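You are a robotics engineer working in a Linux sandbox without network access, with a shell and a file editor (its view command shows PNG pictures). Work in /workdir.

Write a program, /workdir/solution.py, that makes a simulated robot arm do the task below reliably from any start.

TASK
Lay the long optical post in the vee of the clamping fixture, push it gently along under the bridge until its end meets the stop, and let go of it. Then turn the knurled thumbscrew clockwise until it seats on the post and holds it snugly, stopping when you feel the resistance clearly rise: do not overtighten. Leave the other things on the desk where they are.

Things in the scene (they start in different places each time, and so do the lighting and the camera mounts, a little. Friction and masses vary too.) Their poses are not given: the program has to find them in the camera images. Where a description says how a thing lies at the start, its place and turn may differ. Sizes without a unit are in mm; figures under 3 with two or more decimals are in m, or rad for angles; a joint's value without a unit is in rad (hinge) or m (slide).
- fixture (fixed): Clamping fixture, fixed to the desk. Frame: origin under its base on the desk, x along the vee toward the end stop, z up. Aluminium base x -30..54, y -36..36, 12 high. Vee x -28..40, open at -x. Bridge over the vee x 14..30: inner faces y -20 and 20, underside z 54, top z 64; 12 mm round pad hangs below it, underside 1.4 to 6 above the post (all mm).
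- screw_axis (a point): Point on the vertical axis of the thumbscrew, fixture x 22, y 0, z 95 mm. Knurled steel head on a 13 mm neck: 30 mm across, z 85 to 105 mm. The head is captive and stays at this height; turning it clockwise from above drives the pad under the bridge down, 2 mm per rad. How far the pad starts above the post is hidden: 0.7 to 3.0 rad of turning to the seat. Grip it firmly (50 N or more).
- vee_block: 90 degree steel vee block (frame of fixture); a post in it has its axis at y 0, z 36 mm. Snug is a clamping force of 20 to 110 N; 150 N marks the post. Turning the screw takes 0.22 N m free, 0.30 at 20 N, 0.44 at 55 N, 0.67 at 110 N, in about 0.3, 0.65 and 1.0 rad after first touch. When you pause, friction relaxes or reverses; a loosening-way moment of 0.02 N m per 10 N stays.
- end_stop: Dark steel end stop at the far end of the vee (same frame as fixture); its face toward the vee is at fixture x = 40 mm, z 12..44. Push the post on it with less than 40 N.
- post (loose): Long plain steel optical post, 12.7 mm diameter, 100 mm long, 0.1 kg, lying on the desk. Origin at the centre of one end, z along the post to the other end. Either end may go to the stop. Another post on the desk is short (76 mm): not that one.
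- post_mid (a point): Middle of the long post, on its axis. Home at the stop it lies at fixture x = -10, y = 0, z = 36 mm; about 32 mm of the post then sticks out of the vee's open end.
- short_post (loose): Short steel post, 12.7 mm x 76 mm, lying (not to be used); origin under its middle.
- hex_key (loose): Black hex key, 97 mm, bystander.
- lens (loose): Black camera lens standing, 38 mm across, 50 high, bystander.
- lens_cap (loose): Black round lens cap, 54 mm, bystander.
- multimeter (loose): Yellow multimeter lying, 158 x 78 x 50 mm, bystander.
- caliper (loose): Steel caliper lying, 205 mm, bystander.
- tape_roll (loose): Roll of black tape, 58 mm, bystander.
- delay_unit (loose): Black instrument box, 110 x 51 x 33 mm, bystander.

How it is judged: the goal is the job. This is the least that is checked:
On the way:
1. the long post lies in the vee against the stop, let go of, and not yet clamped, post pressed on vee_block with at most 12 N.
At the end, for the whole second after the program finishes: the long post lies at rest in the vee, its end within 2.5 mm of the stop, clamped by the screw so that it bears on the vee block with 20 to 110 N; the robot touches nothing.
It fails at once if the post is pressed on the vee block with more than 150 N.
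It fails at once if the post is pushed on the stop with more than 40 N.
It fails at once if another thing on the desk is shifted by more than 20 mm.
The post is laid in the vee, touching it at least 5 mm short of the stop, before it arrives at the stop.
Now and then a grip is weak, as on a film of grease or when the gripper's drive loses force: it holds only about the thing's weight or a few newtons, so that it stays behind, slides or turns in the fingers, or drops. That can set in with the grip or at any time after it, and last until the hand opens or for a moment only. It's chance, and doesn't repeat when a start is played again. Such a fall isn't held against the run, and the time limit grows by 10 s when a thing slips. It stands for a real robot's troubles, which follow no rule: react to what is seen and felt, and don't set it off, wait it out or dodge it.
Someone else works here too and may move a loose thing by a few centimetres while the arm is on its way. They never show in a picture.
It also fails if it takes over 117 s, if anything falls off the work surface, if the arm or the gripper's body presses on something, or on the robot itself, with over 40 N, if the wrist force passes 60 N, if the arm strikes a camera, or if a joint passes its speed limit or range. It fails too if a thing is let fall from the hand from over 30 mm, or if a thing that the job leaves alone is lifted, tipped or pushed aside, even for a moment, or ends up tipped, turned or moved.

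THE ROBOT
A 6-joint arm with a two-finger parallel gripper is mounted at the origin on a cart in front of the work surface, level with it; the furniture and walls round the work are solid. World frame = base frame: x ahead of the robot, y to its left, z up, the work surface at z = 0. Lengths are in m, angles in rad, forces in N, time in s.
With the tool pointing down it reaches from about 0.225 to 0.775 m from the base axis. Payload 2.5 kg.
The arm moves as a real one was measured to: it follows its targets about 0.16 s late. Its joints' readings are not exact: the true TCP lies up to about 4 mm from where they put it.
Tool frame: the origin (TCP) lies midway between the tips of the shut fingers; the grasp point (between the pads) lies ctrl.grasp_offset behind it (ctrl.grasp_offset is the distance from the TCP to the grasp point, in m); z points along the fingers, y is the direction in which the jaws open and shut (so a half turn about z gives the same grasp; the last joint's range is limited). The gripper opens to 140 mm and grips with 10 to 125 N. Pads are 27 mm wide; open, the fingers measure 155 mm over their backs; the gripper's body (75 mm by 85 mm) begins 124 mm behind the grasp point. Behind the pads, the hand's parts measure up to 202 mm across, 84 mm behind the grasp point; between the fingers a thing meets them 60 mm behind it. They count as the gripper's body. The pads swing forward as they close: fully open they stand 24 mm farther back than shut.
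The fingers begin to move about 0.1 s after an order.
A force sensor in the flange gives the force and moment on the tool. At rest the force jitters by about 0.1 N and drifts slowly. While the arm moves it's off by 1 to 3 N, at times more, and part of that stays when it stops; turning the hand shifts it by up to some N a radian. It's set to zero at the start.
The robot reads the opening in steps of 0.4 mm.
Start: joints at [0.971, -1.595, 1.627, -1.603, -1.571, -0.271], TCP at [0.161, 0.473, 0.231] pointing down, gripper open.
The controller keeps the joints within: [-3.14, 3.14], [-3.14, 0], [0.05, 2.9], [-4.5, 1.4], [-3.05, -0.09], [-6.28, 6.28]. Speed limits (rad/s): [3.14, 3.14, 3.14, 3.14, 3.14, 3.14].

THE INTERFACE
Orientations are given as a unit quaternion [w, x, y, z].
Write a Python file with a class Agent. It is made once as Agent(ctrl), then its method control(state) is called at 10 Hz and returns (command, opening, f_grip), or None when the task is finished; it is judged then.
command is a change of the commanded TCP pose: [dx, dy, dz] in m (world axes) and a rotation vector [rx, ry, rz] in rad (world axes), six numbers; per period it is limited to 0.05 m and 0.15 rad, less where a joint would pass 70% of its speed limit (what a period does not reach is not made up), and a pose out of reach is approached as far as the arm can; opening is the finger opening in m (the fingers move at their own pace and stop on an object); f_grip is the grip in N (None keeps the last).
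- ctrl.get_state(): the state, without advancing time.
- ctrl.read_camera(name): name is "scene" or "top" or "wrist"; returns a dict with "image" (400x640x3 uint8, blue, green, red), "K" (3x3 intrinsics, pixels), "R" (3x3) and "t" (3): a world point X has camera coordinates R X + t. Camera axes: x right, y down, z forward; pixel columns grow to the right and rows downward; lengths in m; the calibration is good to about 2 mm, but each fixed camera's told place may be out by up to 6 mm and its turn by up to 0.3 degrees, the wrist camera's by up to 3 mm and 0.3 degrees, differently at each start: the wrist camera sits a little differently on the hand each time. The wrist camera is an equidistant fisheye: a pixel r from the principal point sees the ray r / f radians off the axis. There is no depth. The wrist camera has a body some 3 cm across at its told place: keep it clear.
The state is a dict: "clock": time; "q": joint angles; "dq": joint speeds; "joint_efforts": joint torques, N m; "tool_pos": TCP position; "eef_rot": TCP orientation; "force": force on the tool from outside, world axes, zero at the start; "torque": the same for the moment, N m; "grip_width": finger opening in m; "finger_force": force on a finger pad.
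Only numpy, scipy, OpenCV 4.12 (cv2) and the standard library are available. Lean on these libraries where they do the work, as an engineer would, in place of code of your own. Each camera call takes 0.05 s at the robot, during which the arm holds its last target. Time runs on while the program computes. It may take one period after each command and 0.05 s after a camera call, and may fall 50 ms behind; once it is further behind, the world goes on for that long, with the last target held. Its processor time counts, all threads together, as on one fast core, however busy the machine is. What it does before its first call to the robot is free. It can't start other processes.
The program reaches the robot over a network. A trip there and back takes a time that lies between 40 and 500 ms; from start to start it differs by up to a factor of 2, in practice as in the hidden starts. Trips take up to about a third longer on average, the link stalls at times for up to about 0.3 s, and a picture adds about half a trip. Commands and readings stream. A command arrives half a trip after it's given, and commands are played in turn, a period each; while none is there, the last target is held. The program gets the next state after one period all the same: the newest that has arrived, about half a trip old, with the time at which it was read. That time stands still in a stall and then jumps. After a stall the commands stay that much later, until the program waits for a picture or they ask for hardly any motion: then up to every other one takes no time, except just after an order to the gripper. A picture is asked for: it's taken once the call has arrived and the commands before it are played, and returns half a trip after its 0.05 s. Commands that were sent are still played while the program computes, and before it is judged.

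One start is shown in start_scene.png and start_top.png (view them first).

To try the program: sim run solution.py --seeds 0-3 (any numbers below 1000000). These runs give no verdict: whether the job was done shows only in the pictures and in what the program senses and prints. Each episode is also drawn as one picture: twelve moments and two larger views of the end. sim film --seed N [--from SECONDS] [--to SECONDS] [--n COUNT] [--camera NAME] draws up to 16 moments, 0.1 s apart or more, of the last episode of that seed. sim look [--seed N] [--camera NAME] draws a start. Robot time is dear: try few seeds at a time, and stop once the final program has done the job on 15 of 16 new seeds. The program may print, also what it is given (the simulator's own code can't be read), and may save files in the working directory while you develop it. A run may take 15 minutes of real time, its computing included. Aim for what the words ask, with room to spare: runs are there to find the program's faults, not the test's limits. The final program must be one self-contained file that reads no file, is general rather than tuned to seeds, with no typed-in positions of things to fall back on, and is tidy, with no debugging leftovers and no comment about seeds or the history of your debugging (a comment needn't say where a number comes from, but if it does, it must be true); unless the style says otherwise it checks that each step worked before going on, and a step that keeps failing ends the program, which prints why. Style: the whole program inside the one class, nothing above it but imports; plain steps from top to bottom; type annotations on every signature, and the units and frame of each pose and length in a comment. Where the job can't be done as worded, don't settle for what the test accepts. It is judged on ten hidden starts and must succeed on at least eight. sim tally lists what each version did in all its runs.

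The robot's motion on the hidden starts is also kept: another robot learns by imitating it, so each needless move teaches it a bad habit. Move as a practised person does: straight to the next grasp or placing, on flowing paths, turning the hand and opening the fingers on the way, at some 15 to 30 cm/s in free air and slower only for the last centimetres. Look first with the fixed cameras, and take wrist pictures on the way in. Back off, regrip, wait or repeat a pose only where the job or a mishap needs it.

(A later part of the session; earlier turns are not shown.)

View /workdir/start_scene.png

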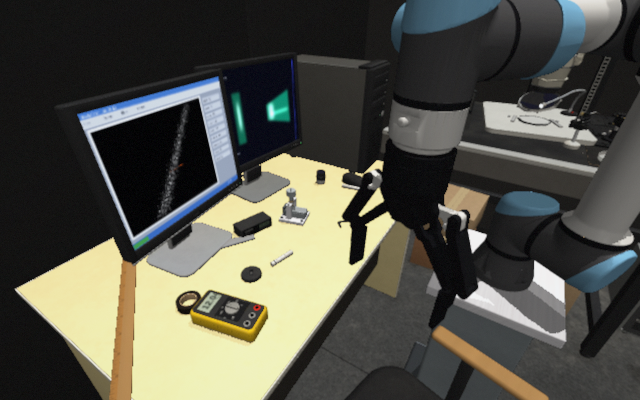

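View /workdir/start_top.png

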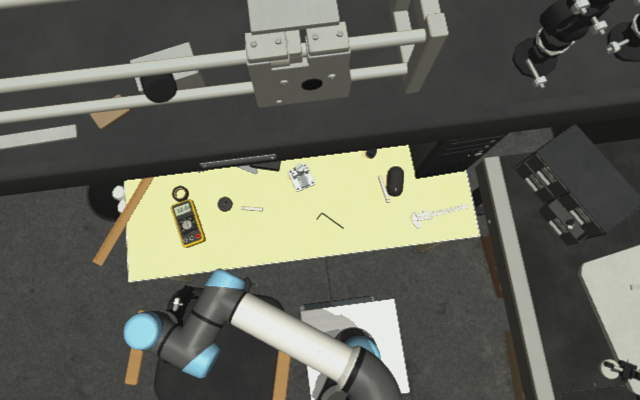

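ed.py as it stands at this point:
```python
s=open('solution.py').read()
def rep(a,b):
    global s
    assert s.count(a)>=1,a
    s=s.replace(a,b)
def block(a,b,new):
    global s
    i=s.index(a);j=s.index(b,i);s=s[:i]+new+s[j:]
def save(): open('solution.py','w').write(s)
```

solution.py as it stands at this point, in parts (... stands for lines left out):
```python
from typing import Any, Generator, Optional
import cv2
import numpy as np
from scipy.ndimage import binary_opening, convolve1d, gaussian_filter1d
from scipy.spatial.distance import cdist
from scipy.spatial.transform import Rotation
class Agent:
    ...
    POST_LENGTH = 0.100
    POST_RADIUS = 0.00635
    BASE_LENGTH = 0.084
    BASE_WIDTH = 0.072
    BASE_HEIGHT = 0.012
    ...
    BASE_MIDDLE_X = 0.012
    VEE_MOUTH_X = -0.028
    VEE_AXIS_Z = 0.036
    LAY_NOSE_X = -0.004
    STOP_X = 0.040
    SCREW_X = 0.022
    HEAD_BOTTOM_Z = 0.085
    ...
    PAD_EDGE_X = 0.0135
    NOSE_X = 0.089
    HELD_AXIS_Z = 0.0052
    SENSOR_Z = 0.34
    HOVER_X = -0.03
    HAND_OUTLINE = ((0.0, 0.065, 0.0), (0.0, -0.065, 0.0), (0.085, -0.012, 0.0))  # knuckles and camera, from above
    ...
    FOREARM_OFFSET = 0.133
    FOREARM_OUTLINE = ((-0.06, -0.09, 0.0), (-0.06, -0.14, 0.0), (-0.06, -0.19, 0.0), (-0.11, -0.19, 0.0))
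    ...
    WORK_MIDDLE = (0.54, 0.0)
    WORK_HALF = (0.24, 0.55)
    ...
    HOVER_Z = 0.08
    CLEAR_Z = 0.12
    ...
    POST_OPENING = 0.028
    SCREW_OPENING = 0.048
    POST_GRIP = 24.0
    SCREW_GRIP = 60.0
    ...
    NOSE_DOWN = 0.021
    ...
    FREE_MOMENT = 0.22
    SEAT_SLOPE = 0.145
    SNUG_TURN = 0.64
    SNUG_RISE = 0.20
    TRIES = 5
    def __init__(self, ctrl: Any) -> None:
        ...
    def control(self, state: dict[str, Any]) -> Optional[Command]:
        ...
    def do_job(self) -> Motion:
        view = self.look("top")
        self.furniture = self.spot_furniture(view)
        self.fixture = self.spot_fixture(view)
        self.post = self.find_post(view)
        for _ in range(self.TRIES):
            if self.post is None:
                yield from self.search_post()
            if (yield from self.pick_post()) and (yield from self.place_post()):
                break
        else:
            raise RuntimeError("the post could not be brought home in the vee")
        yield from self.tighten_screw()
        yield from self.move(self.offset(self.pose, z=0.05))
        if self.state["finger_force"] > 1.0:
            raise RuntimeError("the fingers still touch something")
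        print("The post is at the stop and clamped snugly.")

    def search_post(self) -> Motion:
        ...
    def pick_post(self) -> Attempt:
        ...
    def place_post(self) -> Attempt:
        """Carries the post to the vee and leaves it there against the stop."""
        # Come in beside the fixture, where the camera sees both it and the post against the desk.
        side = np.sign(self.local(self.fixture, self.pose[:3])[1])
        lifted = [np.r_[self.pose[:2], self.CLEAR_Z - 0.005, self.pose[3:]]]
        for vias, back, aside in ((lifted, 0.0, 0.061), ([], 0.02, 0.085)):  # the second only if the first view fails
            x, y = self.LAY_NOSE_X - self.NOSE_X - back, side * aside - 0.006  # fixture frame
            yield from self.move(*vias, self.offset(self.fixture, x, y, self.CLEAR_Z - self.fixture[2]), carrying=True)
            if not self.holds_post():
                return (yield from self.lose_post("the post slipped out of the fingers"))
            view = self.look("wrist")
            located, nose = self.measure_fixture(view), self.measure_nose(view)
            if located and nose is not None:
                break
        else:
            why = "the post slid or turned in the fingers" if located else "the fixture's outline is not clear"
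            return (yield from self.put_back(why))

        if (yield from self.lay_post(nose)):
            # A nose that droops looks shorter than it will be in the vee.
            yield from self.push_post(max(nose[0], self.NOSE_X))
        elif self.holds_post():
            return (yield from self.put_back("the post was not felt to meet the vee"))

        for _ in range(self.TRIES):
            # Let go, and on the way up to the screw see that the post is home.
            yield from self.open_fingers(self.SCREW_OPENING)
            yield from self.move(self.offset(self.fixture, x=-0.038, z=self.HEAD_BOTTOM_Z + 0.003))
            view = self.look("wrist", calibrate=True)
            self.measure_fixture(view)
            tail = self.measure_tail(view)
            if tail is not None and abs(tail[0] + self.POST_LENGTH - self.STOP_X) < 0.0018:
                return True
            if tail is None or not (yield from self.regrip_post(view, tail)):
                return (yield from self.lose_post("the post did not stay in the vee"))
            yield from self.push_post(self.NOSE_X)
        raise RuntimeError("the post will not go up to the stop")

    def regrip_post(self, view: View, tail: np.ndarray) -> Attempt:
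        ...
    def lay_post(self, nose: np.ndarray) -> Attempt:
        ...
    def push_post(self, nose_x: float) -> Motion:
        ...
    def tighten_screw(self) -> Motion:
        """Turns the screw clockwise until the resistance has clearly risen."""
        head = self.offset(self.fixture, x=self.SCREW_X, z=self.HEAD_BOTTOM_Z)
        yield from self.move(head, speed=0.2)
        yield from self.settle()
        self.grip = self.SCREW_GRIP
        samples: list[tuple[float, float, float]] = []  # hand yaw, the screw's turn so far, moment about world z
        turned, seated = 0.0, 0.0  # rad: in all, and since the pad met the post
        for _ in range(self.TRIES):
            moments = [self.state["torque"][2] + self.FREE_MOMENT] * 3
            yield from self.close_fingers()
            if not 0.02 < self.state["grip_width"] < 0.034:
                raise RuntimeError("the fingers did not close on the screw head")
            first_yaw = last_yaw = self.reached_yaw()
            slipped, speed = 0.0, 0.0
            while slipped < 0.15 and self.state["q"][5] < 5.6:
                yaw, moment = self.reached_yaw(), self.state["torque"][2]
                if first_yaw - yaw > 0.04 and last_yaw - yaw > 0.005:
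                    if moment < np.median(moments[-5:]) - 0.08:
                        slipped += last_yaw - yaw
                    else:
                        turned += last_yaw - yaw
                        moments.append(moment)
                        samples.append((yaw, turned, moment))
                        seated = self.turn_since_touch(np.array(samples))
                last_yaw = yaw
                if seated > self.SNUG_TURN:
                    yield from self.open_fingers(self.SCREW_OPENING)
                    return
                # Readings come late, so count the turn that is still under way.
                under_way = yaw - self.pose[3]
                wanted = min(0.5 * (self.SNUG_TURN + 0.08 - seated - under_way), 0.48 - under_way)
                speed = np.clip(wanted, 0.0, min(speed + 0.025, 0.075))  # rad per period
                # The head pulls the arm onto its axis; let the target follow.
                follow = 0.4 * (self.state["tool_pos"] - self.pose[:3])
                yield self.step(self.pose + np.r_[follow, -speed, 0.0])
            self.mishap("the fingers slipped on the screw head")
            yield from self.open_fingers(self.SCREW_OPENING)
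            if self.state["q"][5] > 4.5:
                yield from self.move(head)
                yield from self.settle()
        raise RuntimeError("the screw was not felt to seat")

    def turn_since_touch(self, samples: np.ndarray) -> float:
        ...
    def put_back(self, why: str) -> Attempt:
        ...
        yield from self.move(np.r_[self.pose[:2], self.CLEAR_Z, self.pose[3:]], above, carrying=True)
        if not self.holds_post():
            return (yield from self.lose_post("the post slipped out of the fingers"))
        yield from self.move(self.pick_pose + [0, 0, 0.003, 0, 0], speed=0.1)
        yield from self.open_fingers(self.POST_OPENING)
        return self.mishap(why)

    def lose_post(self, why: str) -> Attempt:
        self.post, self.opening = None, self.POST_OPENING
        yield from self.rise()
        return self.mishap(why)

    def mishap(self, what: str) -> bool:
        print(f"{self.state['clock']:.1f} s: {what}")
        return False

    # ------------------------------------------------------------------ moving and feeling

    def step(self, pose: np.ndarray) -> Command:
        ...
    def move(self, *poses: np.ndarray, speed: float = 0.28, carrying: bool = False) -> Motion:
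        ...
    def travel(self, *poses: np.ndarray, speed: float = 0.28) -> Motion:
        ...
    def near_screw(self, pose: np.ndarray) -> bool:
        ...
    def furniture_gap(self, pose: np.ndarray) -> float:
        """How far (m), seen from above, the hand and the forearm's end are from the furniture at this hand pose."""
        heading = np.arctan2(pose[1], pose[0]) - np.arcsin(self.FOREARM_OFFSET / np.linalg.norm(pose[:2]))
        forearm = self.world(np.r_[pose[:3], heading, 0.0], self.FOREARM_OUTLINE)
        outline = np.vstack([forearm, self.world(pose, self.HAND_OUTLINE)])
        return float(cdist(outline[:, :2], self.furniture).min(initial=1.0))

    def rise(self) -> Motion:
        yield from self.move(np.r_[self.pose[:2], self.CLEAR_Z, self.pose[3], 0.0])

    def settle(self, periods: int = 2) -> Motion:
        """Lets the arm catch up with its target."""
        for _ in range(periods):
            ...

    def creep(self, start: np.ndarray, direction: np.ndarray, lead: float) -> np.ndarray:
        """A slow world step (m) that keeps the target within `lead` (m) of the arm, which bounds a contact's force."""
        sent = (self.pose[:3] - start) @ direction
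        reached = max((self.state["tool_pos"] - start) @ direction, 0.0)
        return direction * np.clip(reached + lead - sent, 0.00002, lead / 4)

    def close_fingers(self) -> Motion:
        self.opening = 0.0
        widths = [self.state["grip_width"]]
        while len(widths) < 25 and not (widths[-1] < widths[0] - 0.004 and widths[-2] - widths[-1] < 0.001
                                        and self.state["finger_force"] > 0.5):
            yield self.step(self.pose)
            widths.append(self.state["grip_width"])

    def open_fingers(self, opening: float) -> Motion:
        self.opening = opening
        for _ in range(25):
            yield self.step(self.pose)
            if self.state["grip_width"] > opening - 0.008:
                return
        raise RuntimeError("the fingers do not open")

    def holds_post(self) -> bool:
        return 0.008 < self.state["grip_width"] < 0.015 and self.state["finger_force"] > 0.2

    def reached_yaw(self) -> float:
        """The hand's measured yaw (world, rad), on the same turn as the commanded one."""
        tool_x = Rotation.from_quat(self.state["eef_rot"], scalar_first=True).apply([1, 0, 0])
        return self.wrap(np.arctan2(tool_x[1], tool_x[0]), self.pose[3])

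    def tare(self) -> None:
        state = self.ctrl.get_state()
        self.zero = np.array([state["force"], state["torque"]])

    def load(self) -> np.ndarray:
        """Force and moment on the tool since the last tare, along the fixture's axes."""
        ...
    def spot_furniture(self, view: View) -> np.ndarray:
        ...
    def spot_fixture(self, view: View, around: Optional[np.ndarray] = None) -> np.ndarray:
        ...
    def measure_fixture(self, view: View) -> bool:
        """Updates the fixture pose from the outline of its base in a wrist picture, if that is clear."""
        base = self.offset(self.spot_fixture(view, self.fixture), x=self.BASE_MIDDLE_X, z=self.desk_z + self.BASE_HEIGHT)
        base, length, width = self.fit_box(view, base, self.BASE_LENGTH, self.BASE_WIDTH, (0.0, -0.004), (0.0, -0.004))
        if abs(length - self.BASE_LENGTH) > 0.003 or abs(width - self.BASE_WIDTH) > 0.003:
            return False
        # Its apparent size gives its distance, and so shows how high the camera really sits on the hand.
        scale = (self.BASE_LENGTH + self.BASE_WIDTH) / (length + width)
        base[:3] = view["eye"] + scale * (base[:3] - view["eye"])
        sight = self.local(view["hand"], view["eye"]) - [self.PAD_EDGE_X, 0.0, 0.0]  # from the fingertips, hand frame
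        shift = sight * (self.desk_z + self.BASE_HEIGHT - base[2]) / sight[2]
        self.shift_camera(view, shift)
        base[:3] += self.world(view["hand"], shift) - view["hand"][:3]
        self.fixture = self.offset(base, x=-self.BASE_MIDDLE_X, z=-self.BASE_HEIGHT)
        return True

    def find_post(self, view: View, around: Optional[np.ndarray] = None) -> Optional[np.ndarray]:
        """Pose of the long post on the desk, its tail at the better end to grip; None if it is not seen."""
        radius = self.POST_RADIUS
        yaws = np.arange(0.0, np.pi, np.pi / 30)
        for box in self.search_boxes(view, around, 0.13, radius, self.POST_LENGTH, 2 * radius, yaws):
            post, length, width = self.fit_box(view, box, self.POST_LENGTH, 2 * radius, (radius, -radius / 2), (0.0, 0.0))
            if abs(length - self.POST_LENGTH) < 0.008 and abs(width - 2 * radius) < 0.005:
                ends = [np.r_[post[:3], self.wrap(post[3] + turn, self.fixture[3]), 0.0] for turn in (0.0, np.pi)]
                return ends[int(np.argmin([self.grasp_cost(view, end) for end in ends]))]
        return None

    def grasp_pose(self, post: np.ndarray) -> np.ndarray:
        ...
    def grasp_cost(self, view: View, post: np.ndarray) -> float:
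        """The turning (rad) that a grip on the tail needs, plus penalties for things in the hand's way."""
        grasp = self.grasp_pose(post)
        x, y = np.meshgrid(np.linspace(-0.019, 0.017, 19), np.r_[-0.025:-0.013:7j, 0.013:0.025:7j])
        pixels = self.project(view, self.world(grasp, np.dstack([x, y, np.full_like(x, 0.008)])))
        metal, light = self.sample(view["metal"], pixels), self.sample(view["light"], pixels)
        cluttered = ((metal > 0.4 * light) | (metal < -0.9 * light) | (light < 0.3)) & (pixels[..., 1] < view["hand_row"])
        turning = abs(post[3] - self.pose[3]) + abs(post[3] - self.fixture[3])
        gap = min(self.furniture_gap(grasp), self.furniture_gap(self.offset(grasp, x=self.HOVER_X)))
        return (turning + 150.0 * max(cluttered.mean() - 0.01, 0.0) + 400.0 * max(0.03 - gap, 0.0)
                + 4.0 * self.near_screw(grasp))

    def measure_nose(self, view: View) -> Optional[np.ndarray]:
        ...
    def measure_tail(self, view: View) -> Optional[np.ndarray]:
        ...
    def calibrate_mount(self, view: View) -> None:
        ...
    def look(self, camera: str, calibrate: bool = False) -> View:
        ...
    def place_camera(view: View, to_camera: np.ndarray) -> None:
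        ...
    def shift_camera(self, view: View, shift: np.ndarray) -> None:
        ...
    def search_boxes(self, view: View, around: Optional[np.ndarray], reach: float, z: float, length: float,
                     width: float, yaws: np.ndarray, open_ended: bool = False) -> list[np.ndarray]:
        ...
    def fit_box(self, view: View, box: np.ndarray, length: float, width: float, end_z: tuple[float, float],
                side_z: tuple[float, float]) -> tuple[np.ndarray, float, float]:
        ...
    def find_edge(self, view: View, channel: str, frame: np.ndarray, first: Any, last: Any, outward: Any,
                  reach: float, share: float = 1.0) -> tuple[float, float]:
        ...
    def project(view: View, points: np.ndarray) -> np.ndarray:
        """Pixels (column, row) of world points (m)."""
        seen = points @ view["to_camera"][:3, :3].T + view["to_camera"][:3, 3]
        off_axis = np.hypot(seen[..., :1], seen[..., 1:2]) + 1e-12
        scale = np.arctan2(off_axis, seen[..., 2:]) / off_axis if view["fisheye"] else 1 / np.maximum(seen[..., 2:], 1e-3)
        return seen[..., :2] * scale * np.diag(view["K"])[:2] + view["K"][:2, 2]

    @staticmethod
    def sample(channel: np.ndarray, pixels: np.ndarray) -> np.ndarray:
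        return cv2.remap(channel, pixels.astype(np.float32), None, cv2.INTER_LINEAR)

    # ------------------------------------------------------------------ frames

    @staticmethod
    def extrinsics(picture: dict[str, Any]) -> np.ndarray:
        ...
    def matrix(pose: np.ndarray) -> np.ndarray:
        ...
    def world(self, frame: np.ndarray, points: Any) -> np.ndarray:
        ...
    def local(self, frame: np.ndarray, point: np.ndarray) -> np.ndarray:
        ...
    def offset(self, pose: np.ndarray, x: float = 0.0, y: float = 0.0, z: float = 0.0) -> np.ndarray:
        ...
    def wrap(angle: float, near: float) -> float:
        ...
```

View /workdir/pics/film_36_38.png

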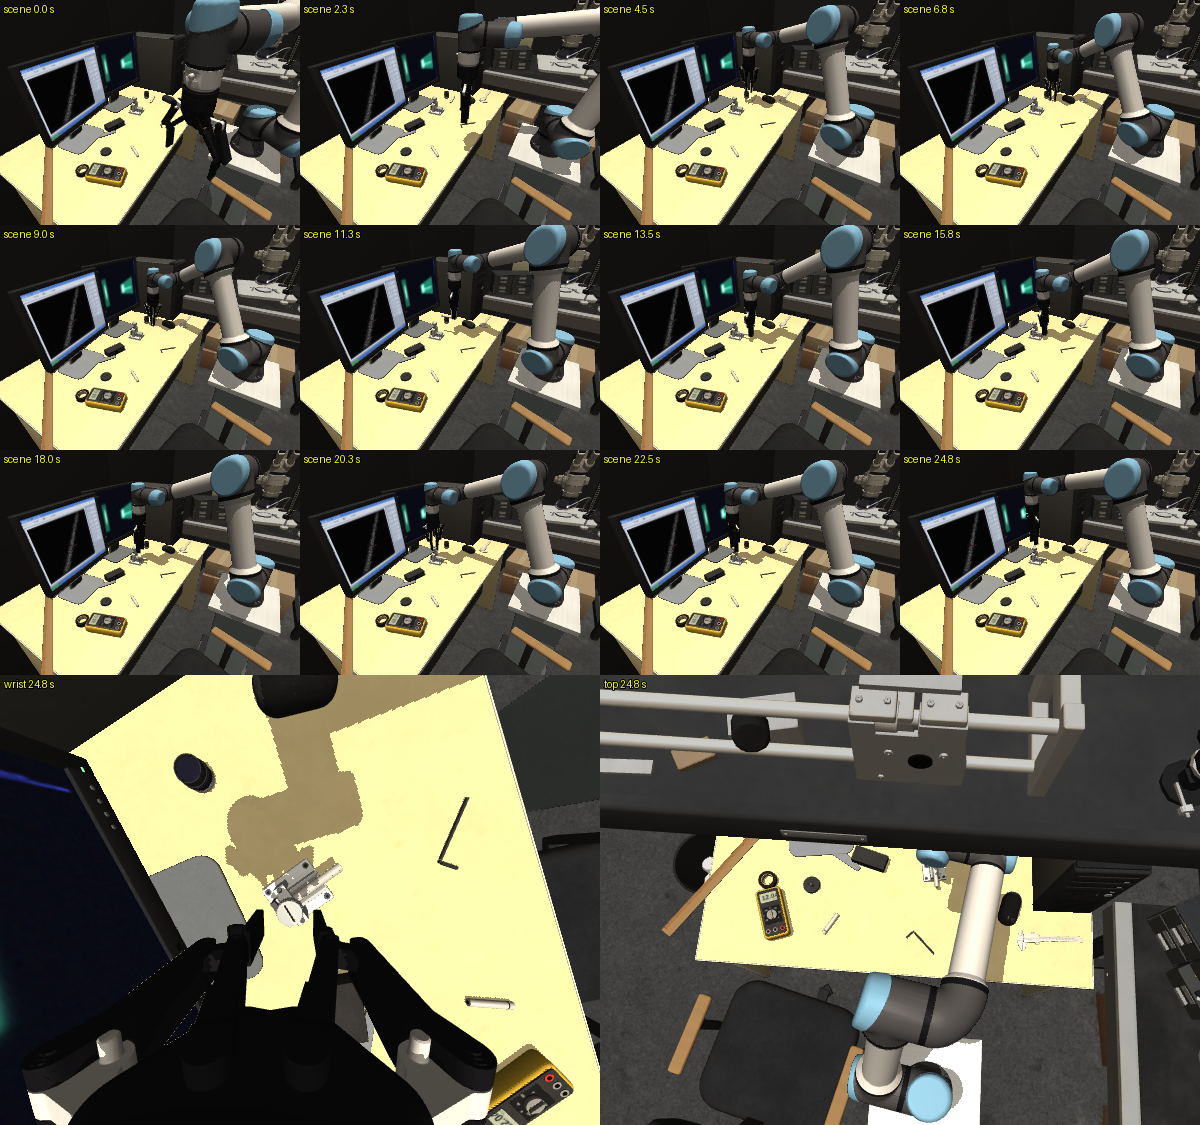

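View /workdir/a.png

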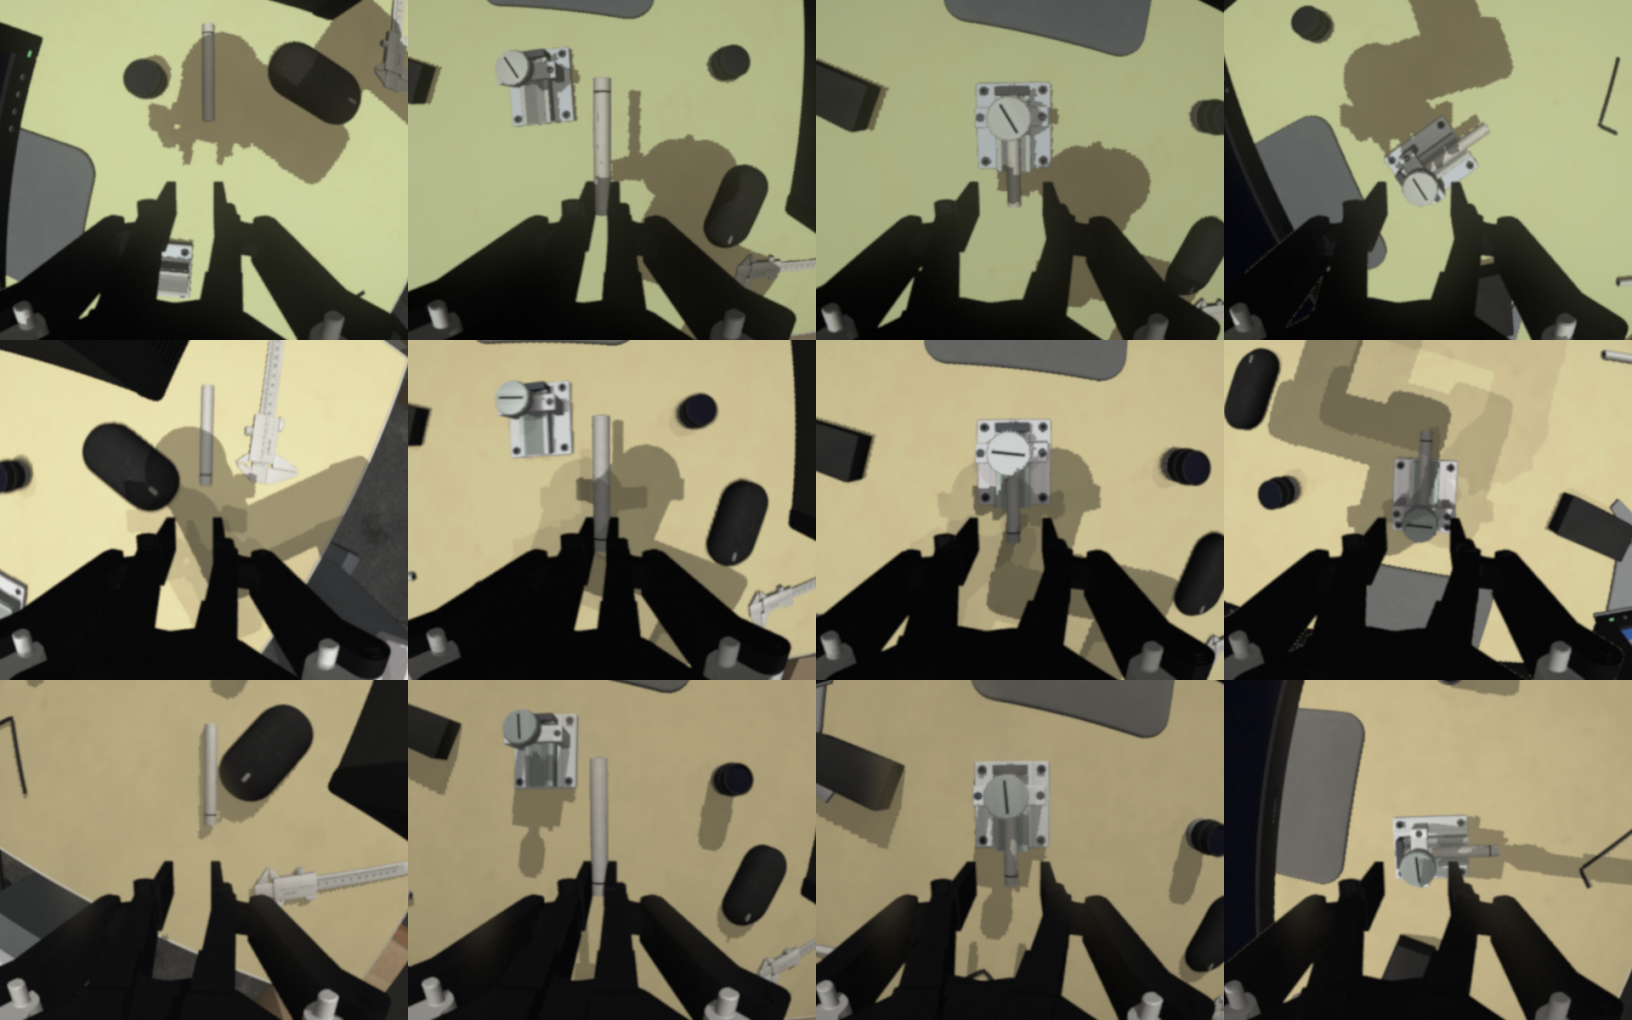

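```bash
cd /workdir && awk 'length>120{print FILENAME":"FNR": "length": "$0}' solution.py; python3 -m pyflakes solution.py 2>&1 | head; for c in $(grep -oE '^    [A-Z_]+ =' solution.py | tr -d ' ='); do echo $c $(grep -c "self.$c" solution.py); done | awk '$2==0'; python3 - <<'E'
import ast
t=ast.parse(open('/workdir/solution.py').read())
src=open('/workdir/solution.py').read()
for n in ast.walk(t):
    if isinstance(n,ast.FunctionDef):
        if n.returns is None or any(a.annotation is None and a.arg!='self' for a in n.args.args+n.args.kwonlyargs): print('annot',n.name)
        if not ast.get_docstring(n): print('nodoc',n.name, src.count('self.'+n.name))
E
```

```text
solution.py:217: 122:         sight, other_sight = (self.local(self.fixture, v["eye"]) - t for v, t in ((view, tail), (other_view, other_tail)))
solution.py:218: 122:         tail = tail + sight * np.linalg.lstsq(np.column_stack([sight, -other_sight]), other_tail - tail, rcond=None)[0][0]
solution.py:242: 123:         level_z = self.desk_z + self.VEE_AXIS_Z - self.HELD_AXIS_Z  # world height of the TCP with the post flat in the vee
solution.py:471: 121:         base = self.offset(self.spot_fixture(view, self.fixture), x=self.BASE_MIDDLE_X, z=self.desk_z + self.BASE_HEIGHT)
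solution.py:490: 122:             post, length, width = self.fit_box(view, box, self.POST_LENGTH, 2 * radius, (radius, -radius / 2), (0.0, 0.0))
solution.py:508: 122:         cluttered = ((metal > 0.4 * light) | (metal < -0.9 * light) | (light < 0.3)) & (pixels[..., 1] < view["hand_row"])
solution.py:518: 121:         beyond, strength = self.find_edge(view, "metal", axis, [x, -0.002, radius], [x, 0.002, radius], [1, 0, 0], 0.012)
solution.py:519: 121:         sides = np.array([self.find_edge(view, "metal", axis, [x - 0.04, side * radius, 0], [x - 0.01, side * radius, 0],
solution.py:537: 125:         beyond, _ = self.find_edge(view, "metal", self.fixture, [rough, -0.002, top], [rough, 0.002, top], [-1, 0, 0], 0.004)
solution.py:543: 122:         tips = self.offset(view["hand"], z=0.1 * (1.0 - np.sqrt(1.0 - (half / 0.1) ** 2)))  # open pads stand farther back
solution.py:677: 124:         return float(np.average(offsets[at - 6:at + 7], weights=weights)) + shrink, float(clipped[at - 6] - clipped[at + 6])
solution.py:684: 122:         scale = np.arctan2(off_axis, seen[..., 2:]) / off_axis if view["fisheye"] else 1 / np.maximum(seen[..., 2:], 1e-3)
nodoc __init__ 0
nodoc control 0
nodoc do_job 1
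nodoc lose_post 3
nodoc mishap 7
nodoc rise 2
nodoc close_fingers 3
nodoc open_fingers 5
nodoc holds_post 8
nodoc tare 2
nodoc sample 8
```

```bash
cd /workdir && python3 - <<'E'
from ed import *
rep("""        sight, other_sight = (self.local(self.fixture, v["eye"]) - t for v, t in ((view, tail), (other_view, other_tail)))
        tail = tail + sight * np.linalg.lstsq(np.column_stack([sight, -other_sight]), other_tail - tail, rcond=None)[0][0]
""","""        sight = self.local(self.fixture, view["eye"]) - tail
        other_sight = self.local(self.fixture, other_view["eye"]) - other_tail
        crossing = np.linalg.lstsq(np.column_stack([sight, -other_sight]), other_tail - tail, rcond=None)[0]
        tail = tail + sight * crossing[0]
""")
rep("""        level_z = self.desk_z + self.VEE_AXIS_Z - self.HELD_AXIS_Z  # world height of the TCP with the post flat in the vee
""","""        # World height of the TCP (m) with the post flat in the vee.
        level_z = self.desk_z + self.VEE_AXIS_Z - self.HELD_AXIS_Z
""")
rep("""        base = self.offset(self.spot_fixture(view, self.fixture), x=self.BASE_MIDDLE_X, z=self.desk_z + self.BASE_HEIGHT)
""","""        top_z = self.desk_z + self.BASE_HEIGHT  # world height of the base's top, m
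        base = self.offset(self.spot_fixture(view, self.fixture), x=self.BASE_MIDDLE_X, z=top_z)
""")
rep("shift = sight * (self.desk_z + self.BASE_HEIGHT - base[2]) / sight[2]","shift = sight * (top_z - base[2]) / sight[2]")
rep("""        radius = self.POST_RADIUS
        yaws = np.arange(0.0, np.pi, np.pi / 30)
        for box in self.search_boxes(view, around, 0.13, radius, self.POST_LENGTH, 2 * radius, yaws):
            post, length, width = self.fit_box(view, box, self.POST_LENGTH, 2 * radius, (radius, -radius / 2), (0.0, 0.0))
""","""        radius = self.POST_RADIUS
        yaws, end_z = np.arange(0.0, np.pi, np.pi / 30), (radius, -radius / 2)
        for box in self.search_boxes(view, around, 0.13, radius, self.POST_LENGTH, 2 * radius, yaws):
            post, length, width = self.fit_box(view, box, self.POST_LENGTH, 2 * radius, end_z, (0.0, 0.0))
""")
rep("""        x, y = np.meshgrid(np.linspace(-0.019, 0.017, 19), np.r_[-0.025:-0.013:7j, 0.013:0.025:7j])
""","""        # Where the open fingers come down, hand frame, m.
        x, y = np.meshgrid(np.linspace(-0.019, 0.017, 19), np.r_[-0.025:-0.013:7j, 0.013:0.025:7j])
""")
rep("""        cluttered = ((metal > 0.4 * light) | (metal < -0.9 * light) | (light < 0.3)) & (pixels[..., 1] < view["hand_row"])
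""","""        not_desk = (metal > 0.4 * light) | (metal < -0.9 * light) | (light < 0.3)
        cluttered = not_desk & (pixels[..., 1] < view["hand_row"])
""")
rep("""        beyond, strength = self.find_edge(view, "metal", axis, [x, -0.002, radius], [x, 0.002, radius], [1, 0, 0], 0.012)
        sides = np.array([self.find_edge(view, "metal", axis, [x - 0.04, side * radius, 0], [x - 0.01, side * radius, 0],
                                         [0, side, 0], 0.005) for side in (1, -1)])
""","""        beyond, strength = self.find_edge(view, "metal", axis, [x, -0.002, radius], [x, 0.002, radius],
                                          [1, 0, 0], 0.012)
        sides = np.array([self.find_edge(view, "metal", axis, [x - 0.04, side * radius, 0],
                                         [x - 0.01, side * radius, 0], [0, side, 0], 0.005) for side in (1, -1)])
""")
rep("""[rough, -0.002, top], [rough, 0.002, top], [-1, 0, 0], 0.004)""","""[rough, -0.002, top], [rough, 0.002, top],
                                   [-1, 0, 0], 0.004)""")
rep("""        tips = self.offset(view["hand"], z=0.1 * (1.0 - np.sqrt(1.0 - (half / 0.1) ** 2)))  # open pads stand farther back
""","""        # Open pads stand farther back than shut ones; the edges below are in the frame of their tips, m.
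        tips = self.offset(view["hand"], z=0.1 * (1.0 - np.sqrt(1.0 - (half / 0.1) ** 2)))
""")
rep("""        return float(np.average(offsets[at - 6:at + 7], weights=weights)) + shrink, float(clipped[at - 6] - clipped[at + 6])
""","""        distance = np.average(offsets[at - 6:at + 7], weights=weights) + shrink
        return float(distance), float(clipped[at - 6] - clipped[at + 6])
""")
rep("""        scale = np.arctan2(off_axis, seen[..., 2:]) / off_axis if view["fisheye"] else 1 / np.maximum(seen[..., 2:], 1e-3)
""","""        depth = seen[..., 2:]
        scale = np.arctan2(off_axis, depth) / off_axis if view["fisheye"] else 1 / np.maximum(depth, 1e-3)
""")
rep("""            if tail is not None and abs(tail[0] + self.POST_LENGTH - self.STOP_X) < 0.0018:
                return True
""","""            gap = np.inf if tail is None else self.STOP_X - self.POST_LENGTH - tail[0]  # m, nose to stop
            if abs(gap) < 0.0018:
                print(f"The post lies in the vee, {1000 * gap:.1f} mm from the stop as seen.")
                return True
""")
rep("""                    yield from self.open_fingers(self.SCREW_OPENING)
                    return
""","""                    yield from self.open_fingers(self.SCREW_OPENING)
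                    print(f"The screw seated after {turned - seated:.2f} rad and was turned on until snug.")
                    return
""")
rep("""        print("The post is at the stop and clamped snugly.")
""","""        print("Done: the hand is clear of the fixture.")
""")
def doc(sig,text): rep(sig+"\n",sig+'\n        """'+text+'"""\n')
doc("    def lose_post(self, why: str) -> Attempt:","Forgets where the post lay and lifts the hand to look for it.")
doc("    def mishap(self, what: str) -> bool:","Reports a step that did not work.")
doc("    def rise(self) -> Motion:","Lifts the hand straight up, clear of the screw.")
doc("    def close_fingers(self) -> Motion:","Shuts the fingers and waits until they have stopped on something.")
doc("    def open_fingers(self, opening: float) -> Motion:","Opens the fingers toward `opening` (m) and waits until they have let go.")
doc("    def tare(self) -> None:","Takes the present force and moment as zero.")
doc("    def sample(channel: np.ndarray, pixels: np.ndarray) -> np.ndarray:","A channel's values at pixels (column, row).")
save()
E
awk 'length>120{print FNR": "length}' solution.py; sed -n 1,145p solution.py
```

```text
from typing import Any, Generator, Optional

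import cv2
import numpy as np
from scipy.ndimage import binary_opening, convolve1d, gaussian_filter1d
from scipy.spatial.distance import cdist
from scipy.spatial.transform import Rotation


class Agent:
    """Lays the long post in the vee, pushes it to the stop and clamps it with the thumbscrew.

    Units are m, rad, N and N m. A pose is [x, y, z, yaw, pitch] in the world frame unless said
    otherwise; positive pitch points the frame's x axis down. All frames have z up:
      hand     origin at the TCP, x toward the wrist camera's side (along a held post), y across the jaws
      post     origin in its middle, x along its axis, from the gripped tail to the nose
      fixture  origin under its base on the desk, x along the vee toward the stop
    """

    Command = tuple[np.ndarray, float, float]
    Motion = Generator[Command, None, None]
    Attempt = Generator[Command, None, bool]
    View = dict[str, Any]

    # Sizes, m.
    POST_LENGTH = 0.100
    POST_RADIUS = 0.00635
    BASE_LENGTH = 0.084
    BASE_WIDTH = 0.072
    BASE_HEIGHT = 0.012
    # Places in the fixture frame, m.
    BASE_MIDDLE_X = 0.012
    VEE_MOUTH_X = -0.028
    VEE_AXIS_Z = 0.036
    LAY_NOSE_X = -0.004
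    STOP_X = 0.040
    SCREW_X = 0.022
    HEAD_BOTTOM_Z = 0.085
    # Places in the hand frame, m.
    PAD_EDGE_X = 0.0135
    NOSE_X = 0.089
    HELD_AXIS_Z = 0.0052
    SENSOR_Z = 0.34
    HOVER_X = -0.03
    HAND_OUTLINE = ((0.0, 0.065, 0.0), (0.0, -0.065, 0.0), (0.085, -0.012, 0.0))  # knuckles and camera, from above
    # The forearm runs to the right of the TCP (m); its end's outline from the TCP, x along the forearm, y left (m).
    FOREARM_OFFSET = 0.133
    FOREARM_OUTLINE = ((-0.06, -0.09, 0.0), (-0.06, -0.14, 0.0), (-0.06, -0.19, 0.0), (-0.11, -0.19, 0.0))
    # The part of the desk within the arm's reach: middle and half sizes, world x and y, m.
    WORK_MIDDLE = (0.54, 0.0)
    WORK_HALF = (0.24, 0.55)
    # World heights of the TCP, m.
    HOVER_Z = 0.08
    CLEAR_Z = 0.12
    # Finger openings, m, and grips, N.
    POST_OPENING = 0.028
    SCREW_OPENING = 0.048
    POST_GRIP = 24.0
    SCREW_GRIP = 60.0
    # Hand pitch in the vee, rad: the nose rides in the groove and so stays under the screw's pad.
    NOSE_DOWN = 0.021
    # The screw runs free at FREE_MOMENT; once the pad is on the post the moment climbs by about SEAT_SLOPE
    # (N m per rad). It is snug SNUG_TURN (rad) later, or when the moment is up by SNUG_RISE if that comes first.
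    FREE_MOMENT = 0.22
    SEAT_SLOPE = 0.145
    SNUG_TURN = 0.64
    SNUG_RISE = 0.20
    TRIES = 5

    def __init__(self, ctrl: Any) -> None:
        cv2.setNumThreads(1)
        self.ctrl = ctrl
        self.state = ctrl.get_state()
        tool_x = Rotation.from_quat(self.state["eef_rot"], scalar_first=True).apply([1, 0, 0])
        self.pose = np.r_[self.state["tool_pos"], np.arctan2(tool_x[1], tool_x[0]), 0.0]  # commanded hand pose
        self.opening = self.state["grip_width"]
        self.grip = self.POST_GRIP
        # Hand frame to wrist camera frame, as told; and how far the camera is seen to sit from there (hand frame, m).
        self.mount = self.extrinsics(ctrl.read_camera("wrist")) @ self.matrix(self.pose)
        self.mount_shift = np.zeros(3)
        self.furniture = np.zeros((0, 2))  # world x and y (m) of the desk spots that furniture stands on
        self.fixture = np.zeros(5)  # fixture pose, once seen
        self.desk_z = 0.0  # world height (m) the arm reads with the shut fingertips on the desk
        self.post: Optional[np.ndarray] = None  # post pose on the desk, while it is known
        self.pick_pose = self.pose  # hand pose in which the post was last gripped
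        self.zero = np.zeros((2, 3))  # force and moment at the last tare, world axes
        self.idle = [(self.pose[3], 0.0)]  # hand yaw and the moment read about world z, noted while turning in free air
        self.job = self.do_job()

    def control(self, state: dict[str, Any]) -> Optional[Command]:
        self.state = state
        if state["finger_force"] < 0.5 or self.holds_post():
            yaw = self.reached_yaw()
            if abs(yaw - self.idle[-1][0]) > 0.08:
                self.idle.append((yaw, state["torque"][2]))
        try:
            return next(self.job, None)
        except RuntimeError as reason:
            print(f"Stopped: {reason}")
            return None

    # ------------------------------------------------------------------ the job

    def do_job(self) -> Motion:
        view = self.look("top")
        self.furniture = self.spot_furniture(view)
        self.fixture = self.spot_fixture(view)
        self.post = self.find_post(view)
        for _ in range(self.TRIES):
            if self.post is None:
                yield from self.search_post()
            if (yield from self.pick_post()) and (yield from self.place_post()):
                break
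        else:
            raise RuntimeError("the post could not be brought home in the vee")
        yield from self.tighten_screw()
        yield from self.move(self.offset(self.pose, z=0.05))
        if self.state["finger_force"] > 1.0:
            raise RuntimeError("the fingers still touch something")
        print("Done: the hand is clear of the fixture.")

    def search_post(self) -> Motion:
        """Finds a lost post with whichever camera sees it."""
        for camera in ("wrist", "top", "scene"):
            self.post = self.find_post(self.look(camera))
            if self.post is not None:
                return
        # The arm may be hiding it: draw back toward the base and look from above.
        raised = np.r_[self.pose[:2], 0.2, self.pose[3], 0.0]
        yield from self.move(raised, np.r_[0.3 * raised[:2] / np.linalg.norm(raised[:2]), raised[2:]])
        self.post = self.find_post(self.look("top"))
        if self.post is None:
            raise RuntimeError("the long post is nowhere to be seen on the desk")

    def pick_post(self) -> Attempt:
        """Grips the post by its tail, with the fingertips just off the desk."""
        self.opening, self.grip = self.POST_OPENING, self.POST_GRIP
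        hover = self.offset(self.grasp_pose(self.post), x=self.HOVER_X)
        hover[2] = self.CLEAR_Z if self.near_screw(hover) else self.HOVER_Z
        if self.pose[2] < 0.05:
            yield from self.move(np.r_[self.pose[:2], hover[2], self.pose[3:]], hover)
        else:
            yield from self.travel(hover)

        self.post = self.find_post(self.look("wrist", calibrate=True), around=self.post)
```

```bash
cd /workdir && md5sum solution.py && sim run solution.py --seeds 200-203
```

```text
f3e059afad6192107b074e6850340b7c  solution.py
seed 200: ran (28.29 s, 0.09 s of it while the program computed)
  peaks (forces smoothed over 0.04 s; joint_speed as a share of its limit): {'wrist_N': 18.59, 'joint_speed': 0.31}
  printed:
    The post lies in the vee, 0.1 mm from the stop as seen.
    The screw seated after 2.58 rad and was turned on until snug.
    Done: the hand is clear of the fixture.
seed 201: ran (23.83 s, 0.06 s of it while the program computed)
  peaks (forces smoothed over 0.04 s; joint_speed as a share of its limit): {'wrist_N': 27.13, 'joint_speed': 0.24}
  printed:
    The post lies in the vee, -0.2 mm from the stop as seen.
    The screw seated after 1.13 rad and was turned on until snug.
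    Done: the hand is clear of the fixture.
seed 202: ran (23.19 s, 0.07 s of it while the program computed)
  peaks (forces smoothed over 0.04 s; joint_speed as a share of its limit): {'wrist_N': 21.73, 'joint_speed': 0.24}
  printed:
    The post lies in the vee, -0.2 mm from the stop as seen.
    The screw seated after 1.37 rad and was turned on until snug.
    Done: the hand is clear of the fixture.
seed 203: ran (26.26 s, 0.11 s of it while the program computed)
  peaks (forces smoothed over 0.04 s; joint_speed as a share of its limit): {'wrist_N': 29.4, 'joint_speed': 0.25}; upsets: ['post was moved 23 mm at 3.5 s']
  printed:
    The post lies in the vee, -0.0 mm from the stop as seen.
    The screw seated after 2.52 rad and was turned on until snug.
    Done: the hand is clear of the fixture.
seed 200 drawn, picture: /workdir/pics/film_42_200.png
seed 201 drawn, picture: /workdir/pics/film_42_201.png
seed 202 drawn, picture: /workdir/pics/film_42_202.png
seed 203 drawn, picture: /workdir/pics/film_42_203.png
4 run
```

```bash
cd /workdir && sim run solution.py --seeds 204-207
```

```text
seed 204: ran (25.27 s, 0.09 s of it while the program computed)
  peaks (forces smoothed over 0.04 s; joint_speed as a share of its limit): {'wrist_N': 17.06, 'joint_speed': 0.35}
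  printed:
    The post lies in the vee, 0.0 mm from the stop as seen.
    The screw seated after 2.25 rad and was turned on until snug.
    Done: the hand is clear of the fixture.
seed 205: ran (24.44 s, 0.08 s of it while the program computed)
  peaks (forces smoothed over 0.04 s; joint_speed as a share of its limit): {'wrist_N': 22.82, 'joint_speed': 0.25}; upsets: ['post was moved 21 mm at 3.6 s']
  printed:
    The post lies in the vee, -0.2 mm from the stop as seen.
    The screw seated after 2.03 rad and was turned on until snug.
    Done: the hand is clear of the fixture.
seed 206: ran (21.45 s, 0.09 s of it while the program computed)
  peaks (forces smoothed over 0.04 s; joint_speed as a share of its limit): {'wrist_N': 16.76, 'joint_speed': 0.24}; upsets: ['post was moved 22 mm at 2.1 s']
  printed:
    The post lies in the vee, -0.1 mm from the stop as seen.
    The screw seated after 0.87 rad and was turned on until snug.
    Done: the hand is clear of the fixture.
seed 207: ran (27.83 s, 0.07 s of it while the program computed)
  peaks (forces smoothed over 0.04 s; joint_speed as a share of its limit): {'wrist_N': 18.48, 'joint_speed': 0.43}; upsets: ['post was moved 16 mm at 4.1 s']
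  printed:
    The post lies in the vee, -0.6 mm from the stop as seen.
    The screw seated after 2.17 rad and was turned on until snug.
    Done: the hand is clear of the fixture.
seed 204 drawn, picture: /workdir/pics/film_46_204.png
seed 205 drawn, picture: /workdir/pics/film_46_205.png
seed 206 drawn, picture: /workdir/pics/film_46_206.png
seed 207 drawn, picture: /workdir/pics/film_46_207.png
4 run
```

```bash
cd /workdir && sim run solution.py --seeds 208-211
```

```text
seed 208: ran (25.06 s, 0.07 s of it while the program computed)
  peaks (forces smoothed over 0.04 s; joint_speed as a share of its limit): {'wrist_N': 16.99, 'joint_speed': 0.3}
  printed:
    The post lies in the vee, -0.1 mm from the stop as seen.
    The screw seated after 1.78 rad and was turned on until snug.
    Done: the hand is clear of the fixture.
seed 209: ran (24.9 s, 0.09 s of it while the program computed)
  peaks (forces smoothed over 0.04 s; joint_speed as a share of its limit): {'wrist_N': 15.84, 'joint_speed': 0.24}
  printed:
    The post lies in the vee, 0.2 mm from the stop as seen.
    The screw seated after 1.83 rad and was turned on until snug.
    Done: the hand is clear of the fixture.
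seed 210: ran (24.51 s, 0.1 s of it while the program computed)
  peaks (forces smoothed over 0.04 s; joint_speed as a share of its limit): {'wrist_N': 29.48, 'joint_speed': 0.25}; upsets: ['post was moved 23 mm at 2.2 s']
  printed:
    The post lies in the vee, 0.3 mm from the stop as seen.
    The screw seated after 1.89 rad and was turned on until snug.
    Done: the hand is clear of the fixture.
seed 211: ran (27.06 s, 0.08 s of it while the program computed)
  peaks (forces smoothed over 0.04 s; joint_speed as a share of its limit): {'wrist_N': 37.42, 'joint_speed': 0.26}; upsets: ['post was moved 22 mm at 3.5 s']
  printed:
    The post lies in the vee, 0.0 mm from the stop as seen.
    The screw seated after 2.49 rad and was turned on until snug.
    Done: the hand is clear of the fixture.
seed 208 drawn, picture: /workdir/pics/film_50_208.png
seed 209 drawn, picture: /workdir/pics/film_50_209.png
seed 210 drawn, picture: /workdir/pics/film_50_210.png
seed 211 drawn, picture: /workdir/pics/film_50_211.png
4 run
```

```bash
cd /workdir && sim run solution.py --seeds 212-215
```

```text
seed 212: ran (25.9 s, 0.08 s of it while the program computed)
  peaks (forces smoothed over 0.04 s; joint_speed as a share of its limit): {'wrist_N': 18.24, 'joint_speed': 0.27}
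  printed:
    The post lies in the vee, -0.5 mm from the stop as seen.
    The screw seated after 2.32 rad and was turned on until snug.
    Done: the hand is clear of the fixture.
seed 213: ran (30.15 s, 0.07 s of it while the program computed)
  peaks (forces smoothed over 0.04 s; joint_speed as a share of its limit): {'wrist_N': 16.02, 'joint_speed': 0.37}
  printed:
    8.2 s: the post slipped out of the fingers
    The post lies in the vee, 0.3 mm from the stop as seen.
    The screw seated after 2.89 rad and was turned on until snug.
    Done: the hand is clear of the fixture.
seed 214: ran (23.73 s, 0.08 s of it while the program computed)
  peaks (forces smoothed over 0.04 s; joint_speed as a share of its limit): {'wrist_N': 21.11, 'joint_speed': 0.26}; upsets: ['post was moved 24 mm at 2.0 s']
  printed:
    The post lies in the vee, 0.4 mm from the stop as seen.
    The screw seated after 1.03 rad and was turned on until snug.
    Done: the hand is clear of the fixture.
seed 215: ran (23.66 s, 0.07 s of it while the program computed)
  peaks (forces smoothed over 0.04 s; joint_speed as a share of its limit): {'wrist_N': 21.97, 'joint_speed': 0.24}; upsets: ['post was moved 25 mm at 2.0 s']
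  printed:
    The post lies in the vee, -0.2 mm from the stop as seen.
    The screw seated after 2.11 rad and was turned on until snug.
    Done: the hand is clear of the fixture.
seed 212 drawn, picture: /workdir/pics/film_54_212.png
seed 213 drawn, picture: /workdir/pics/film_54_213.png
seed 214 drawn, picture: /workdir/pics/film_54_214.png
seed 215 drawn, picture: /workdir/pics/film_54_215.png
4 run
```

```bash
cd /workdir && python3 - <<'E'
import cv2,glob,numpy as np
R=[]
for s in range(200,216):
    im=cv2.imread(glob.glob(f'pics/film_*_{s}.png')[0])[675:1125,:600][90:330,150:450]
    im=cv2.resize(im,None,fx=1.3,fy=1.3,interpolation=cv2.INTER_CUBIC);cv2.putText(im,str(s),(5,20),0,.7,(0,0,255),2);R.append(im)
cv2.imwrite('a.png',np.vstack([np.hstack(R[i:i+4]) for i in range(0,16,4)]))
E
sim film --seed 213 --from 6.5 --to 15.5 --n 12 --camera wrist; sim tally | tail -30; md5sum solution.py
```

View /workdir/a.png

```text
picture: /workdir/pics/part_3_213.png
versions 1-8: 22 runs
version 9, dev.py: 1 runs, on seeds 11; peak wrist force 22 N, highest fall 39 mm, largest shift of a thing to be left alone 0 mm
version 10, dev.py: 1 runs, on seeds 12; peak wrist force 25 N, highest fall 104 mm, largest shift of a thing to be left alone 0 mm
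version 11, dev.py: 1 runs, on seeds 13; peak wrist force 30 N, highest fall 21 mm, largest shift of a thing to be left alone 0 mm
version 12, dev.py: 1 runs, on seeds 13; peak wrist force 17 N, highest fall 19 mm, largest shift of a thing to be left alone 0 mm
version 13, dev.py: 1 runs, on seeds 14; peak wrist force 22 N, highest fall 0 mm, largest shift of a thing to be left alone 0 mm
version 14, dev.py: 1 runs, on seeds 15; peak wrist force 24 N, highest fall 0 mm, largest shift of a thing to be left alone 0 mm
version 15, dev.py: 1 runs, on seeds 16; peak wrist force 20 N, highest fall 0 mm, largest shift of a thing to be left alone 0 mm
version 16, dev.py: 1 runs, on seeds 17; peak wrist force 29 N, highest fall 0 mm, largest shift of a thing to be left alone 0 mm
version 17, dev.py: 1 runs, on seeds 18; peak wrist force 14 N, highest fall 4 mm, largest shift of a thing to be left alone 0 mm
version 18, dev.py: 4 runs, on seeds 24,38,53,95; peak wrist force 27 N, highest fall 21 mm, largest shift of a thing to be left alone 0 mm
version 19, dev.py: 3 runs, on seeds 38,47,76; peak wrist force 26 N, highest fall 0 mm, largest shift of a thing to be left alone 0 mm
version 20, solution.py as it stands: 16 runs, on seeds 200-215; peak wrist force 37 N, highest fall 0 mm, largest shift of a thing to be left alone 0 mm
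f3e059afad6192107b074e6850340b7c  solution.py
```

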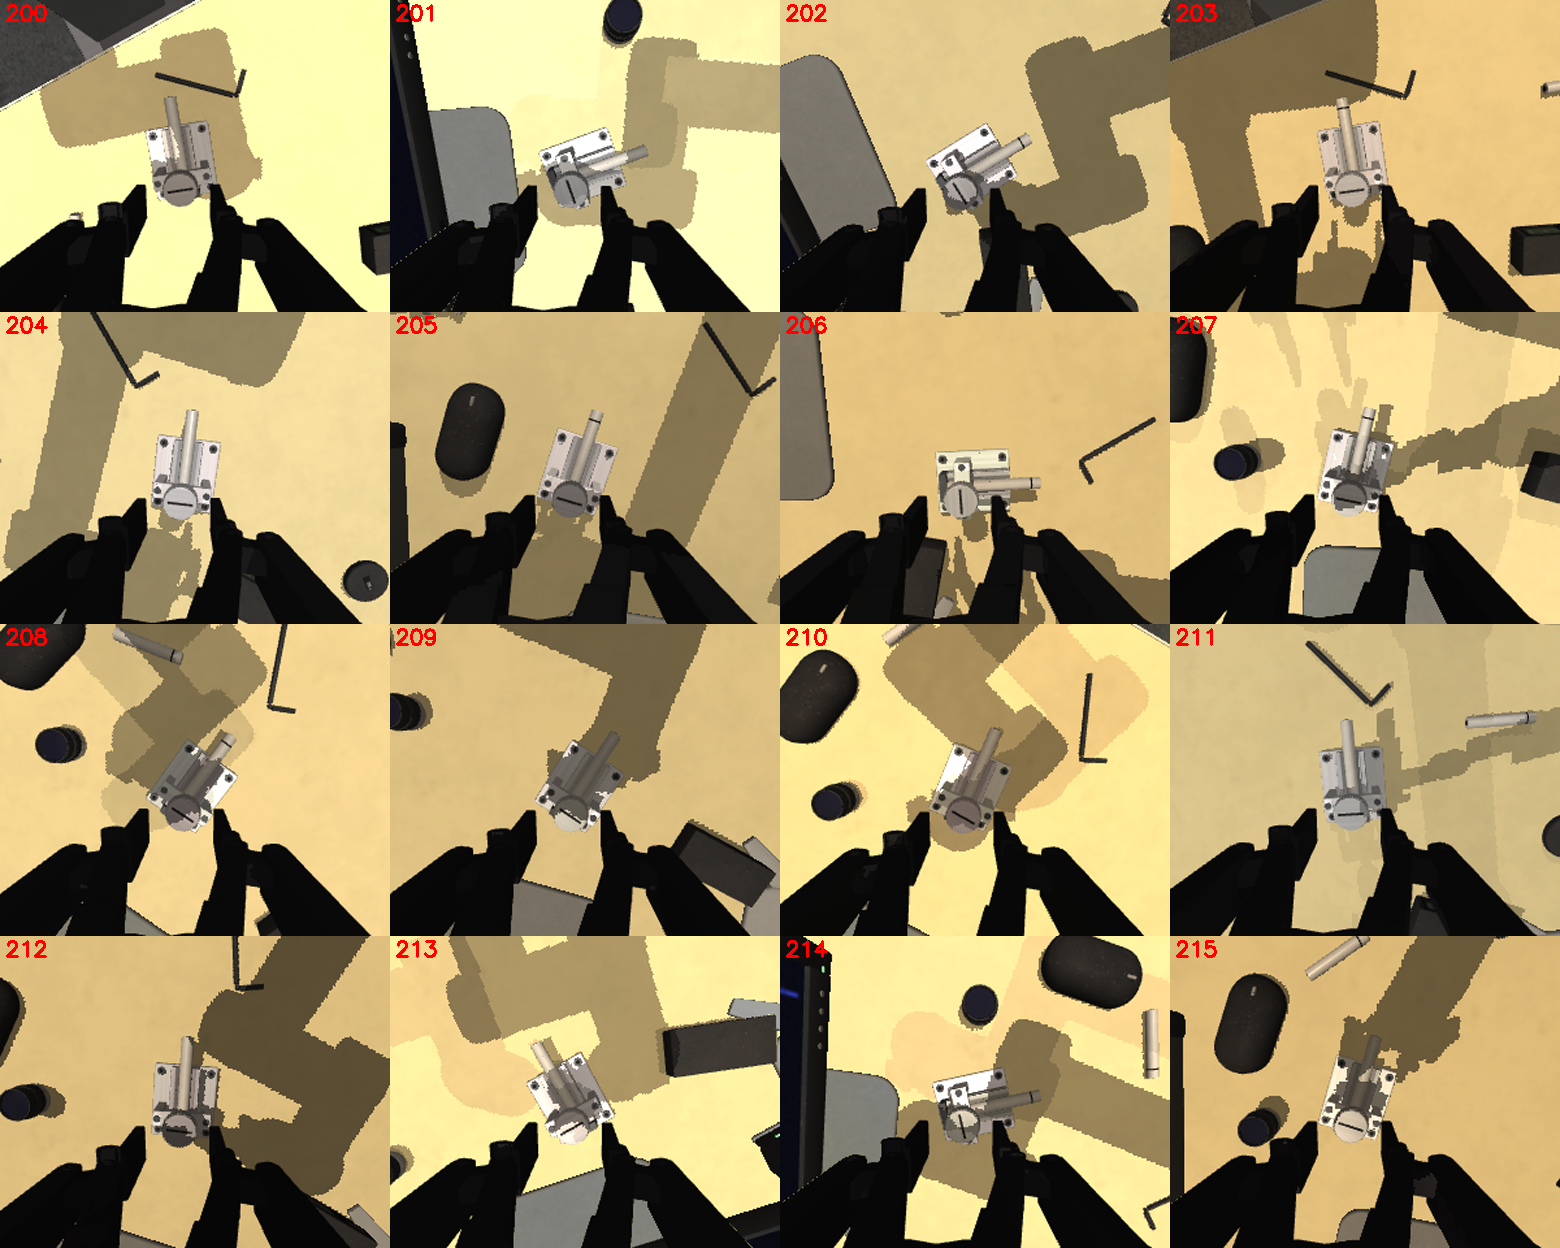

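View /workdir/pics/part_3_213.png

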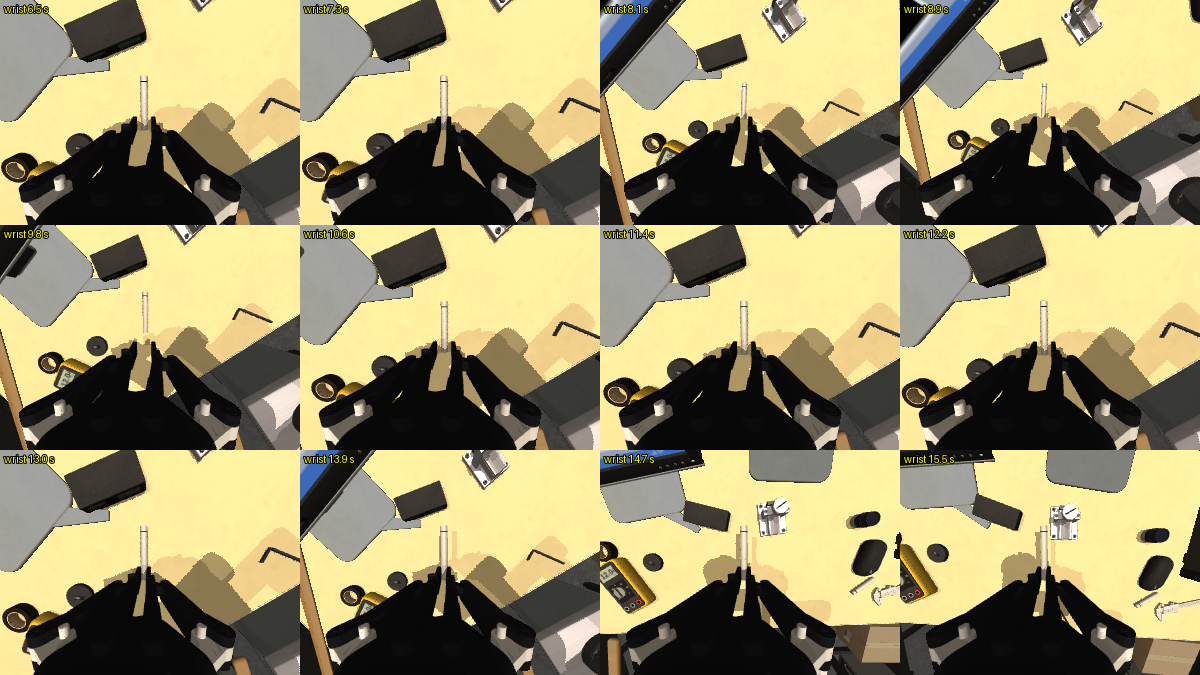

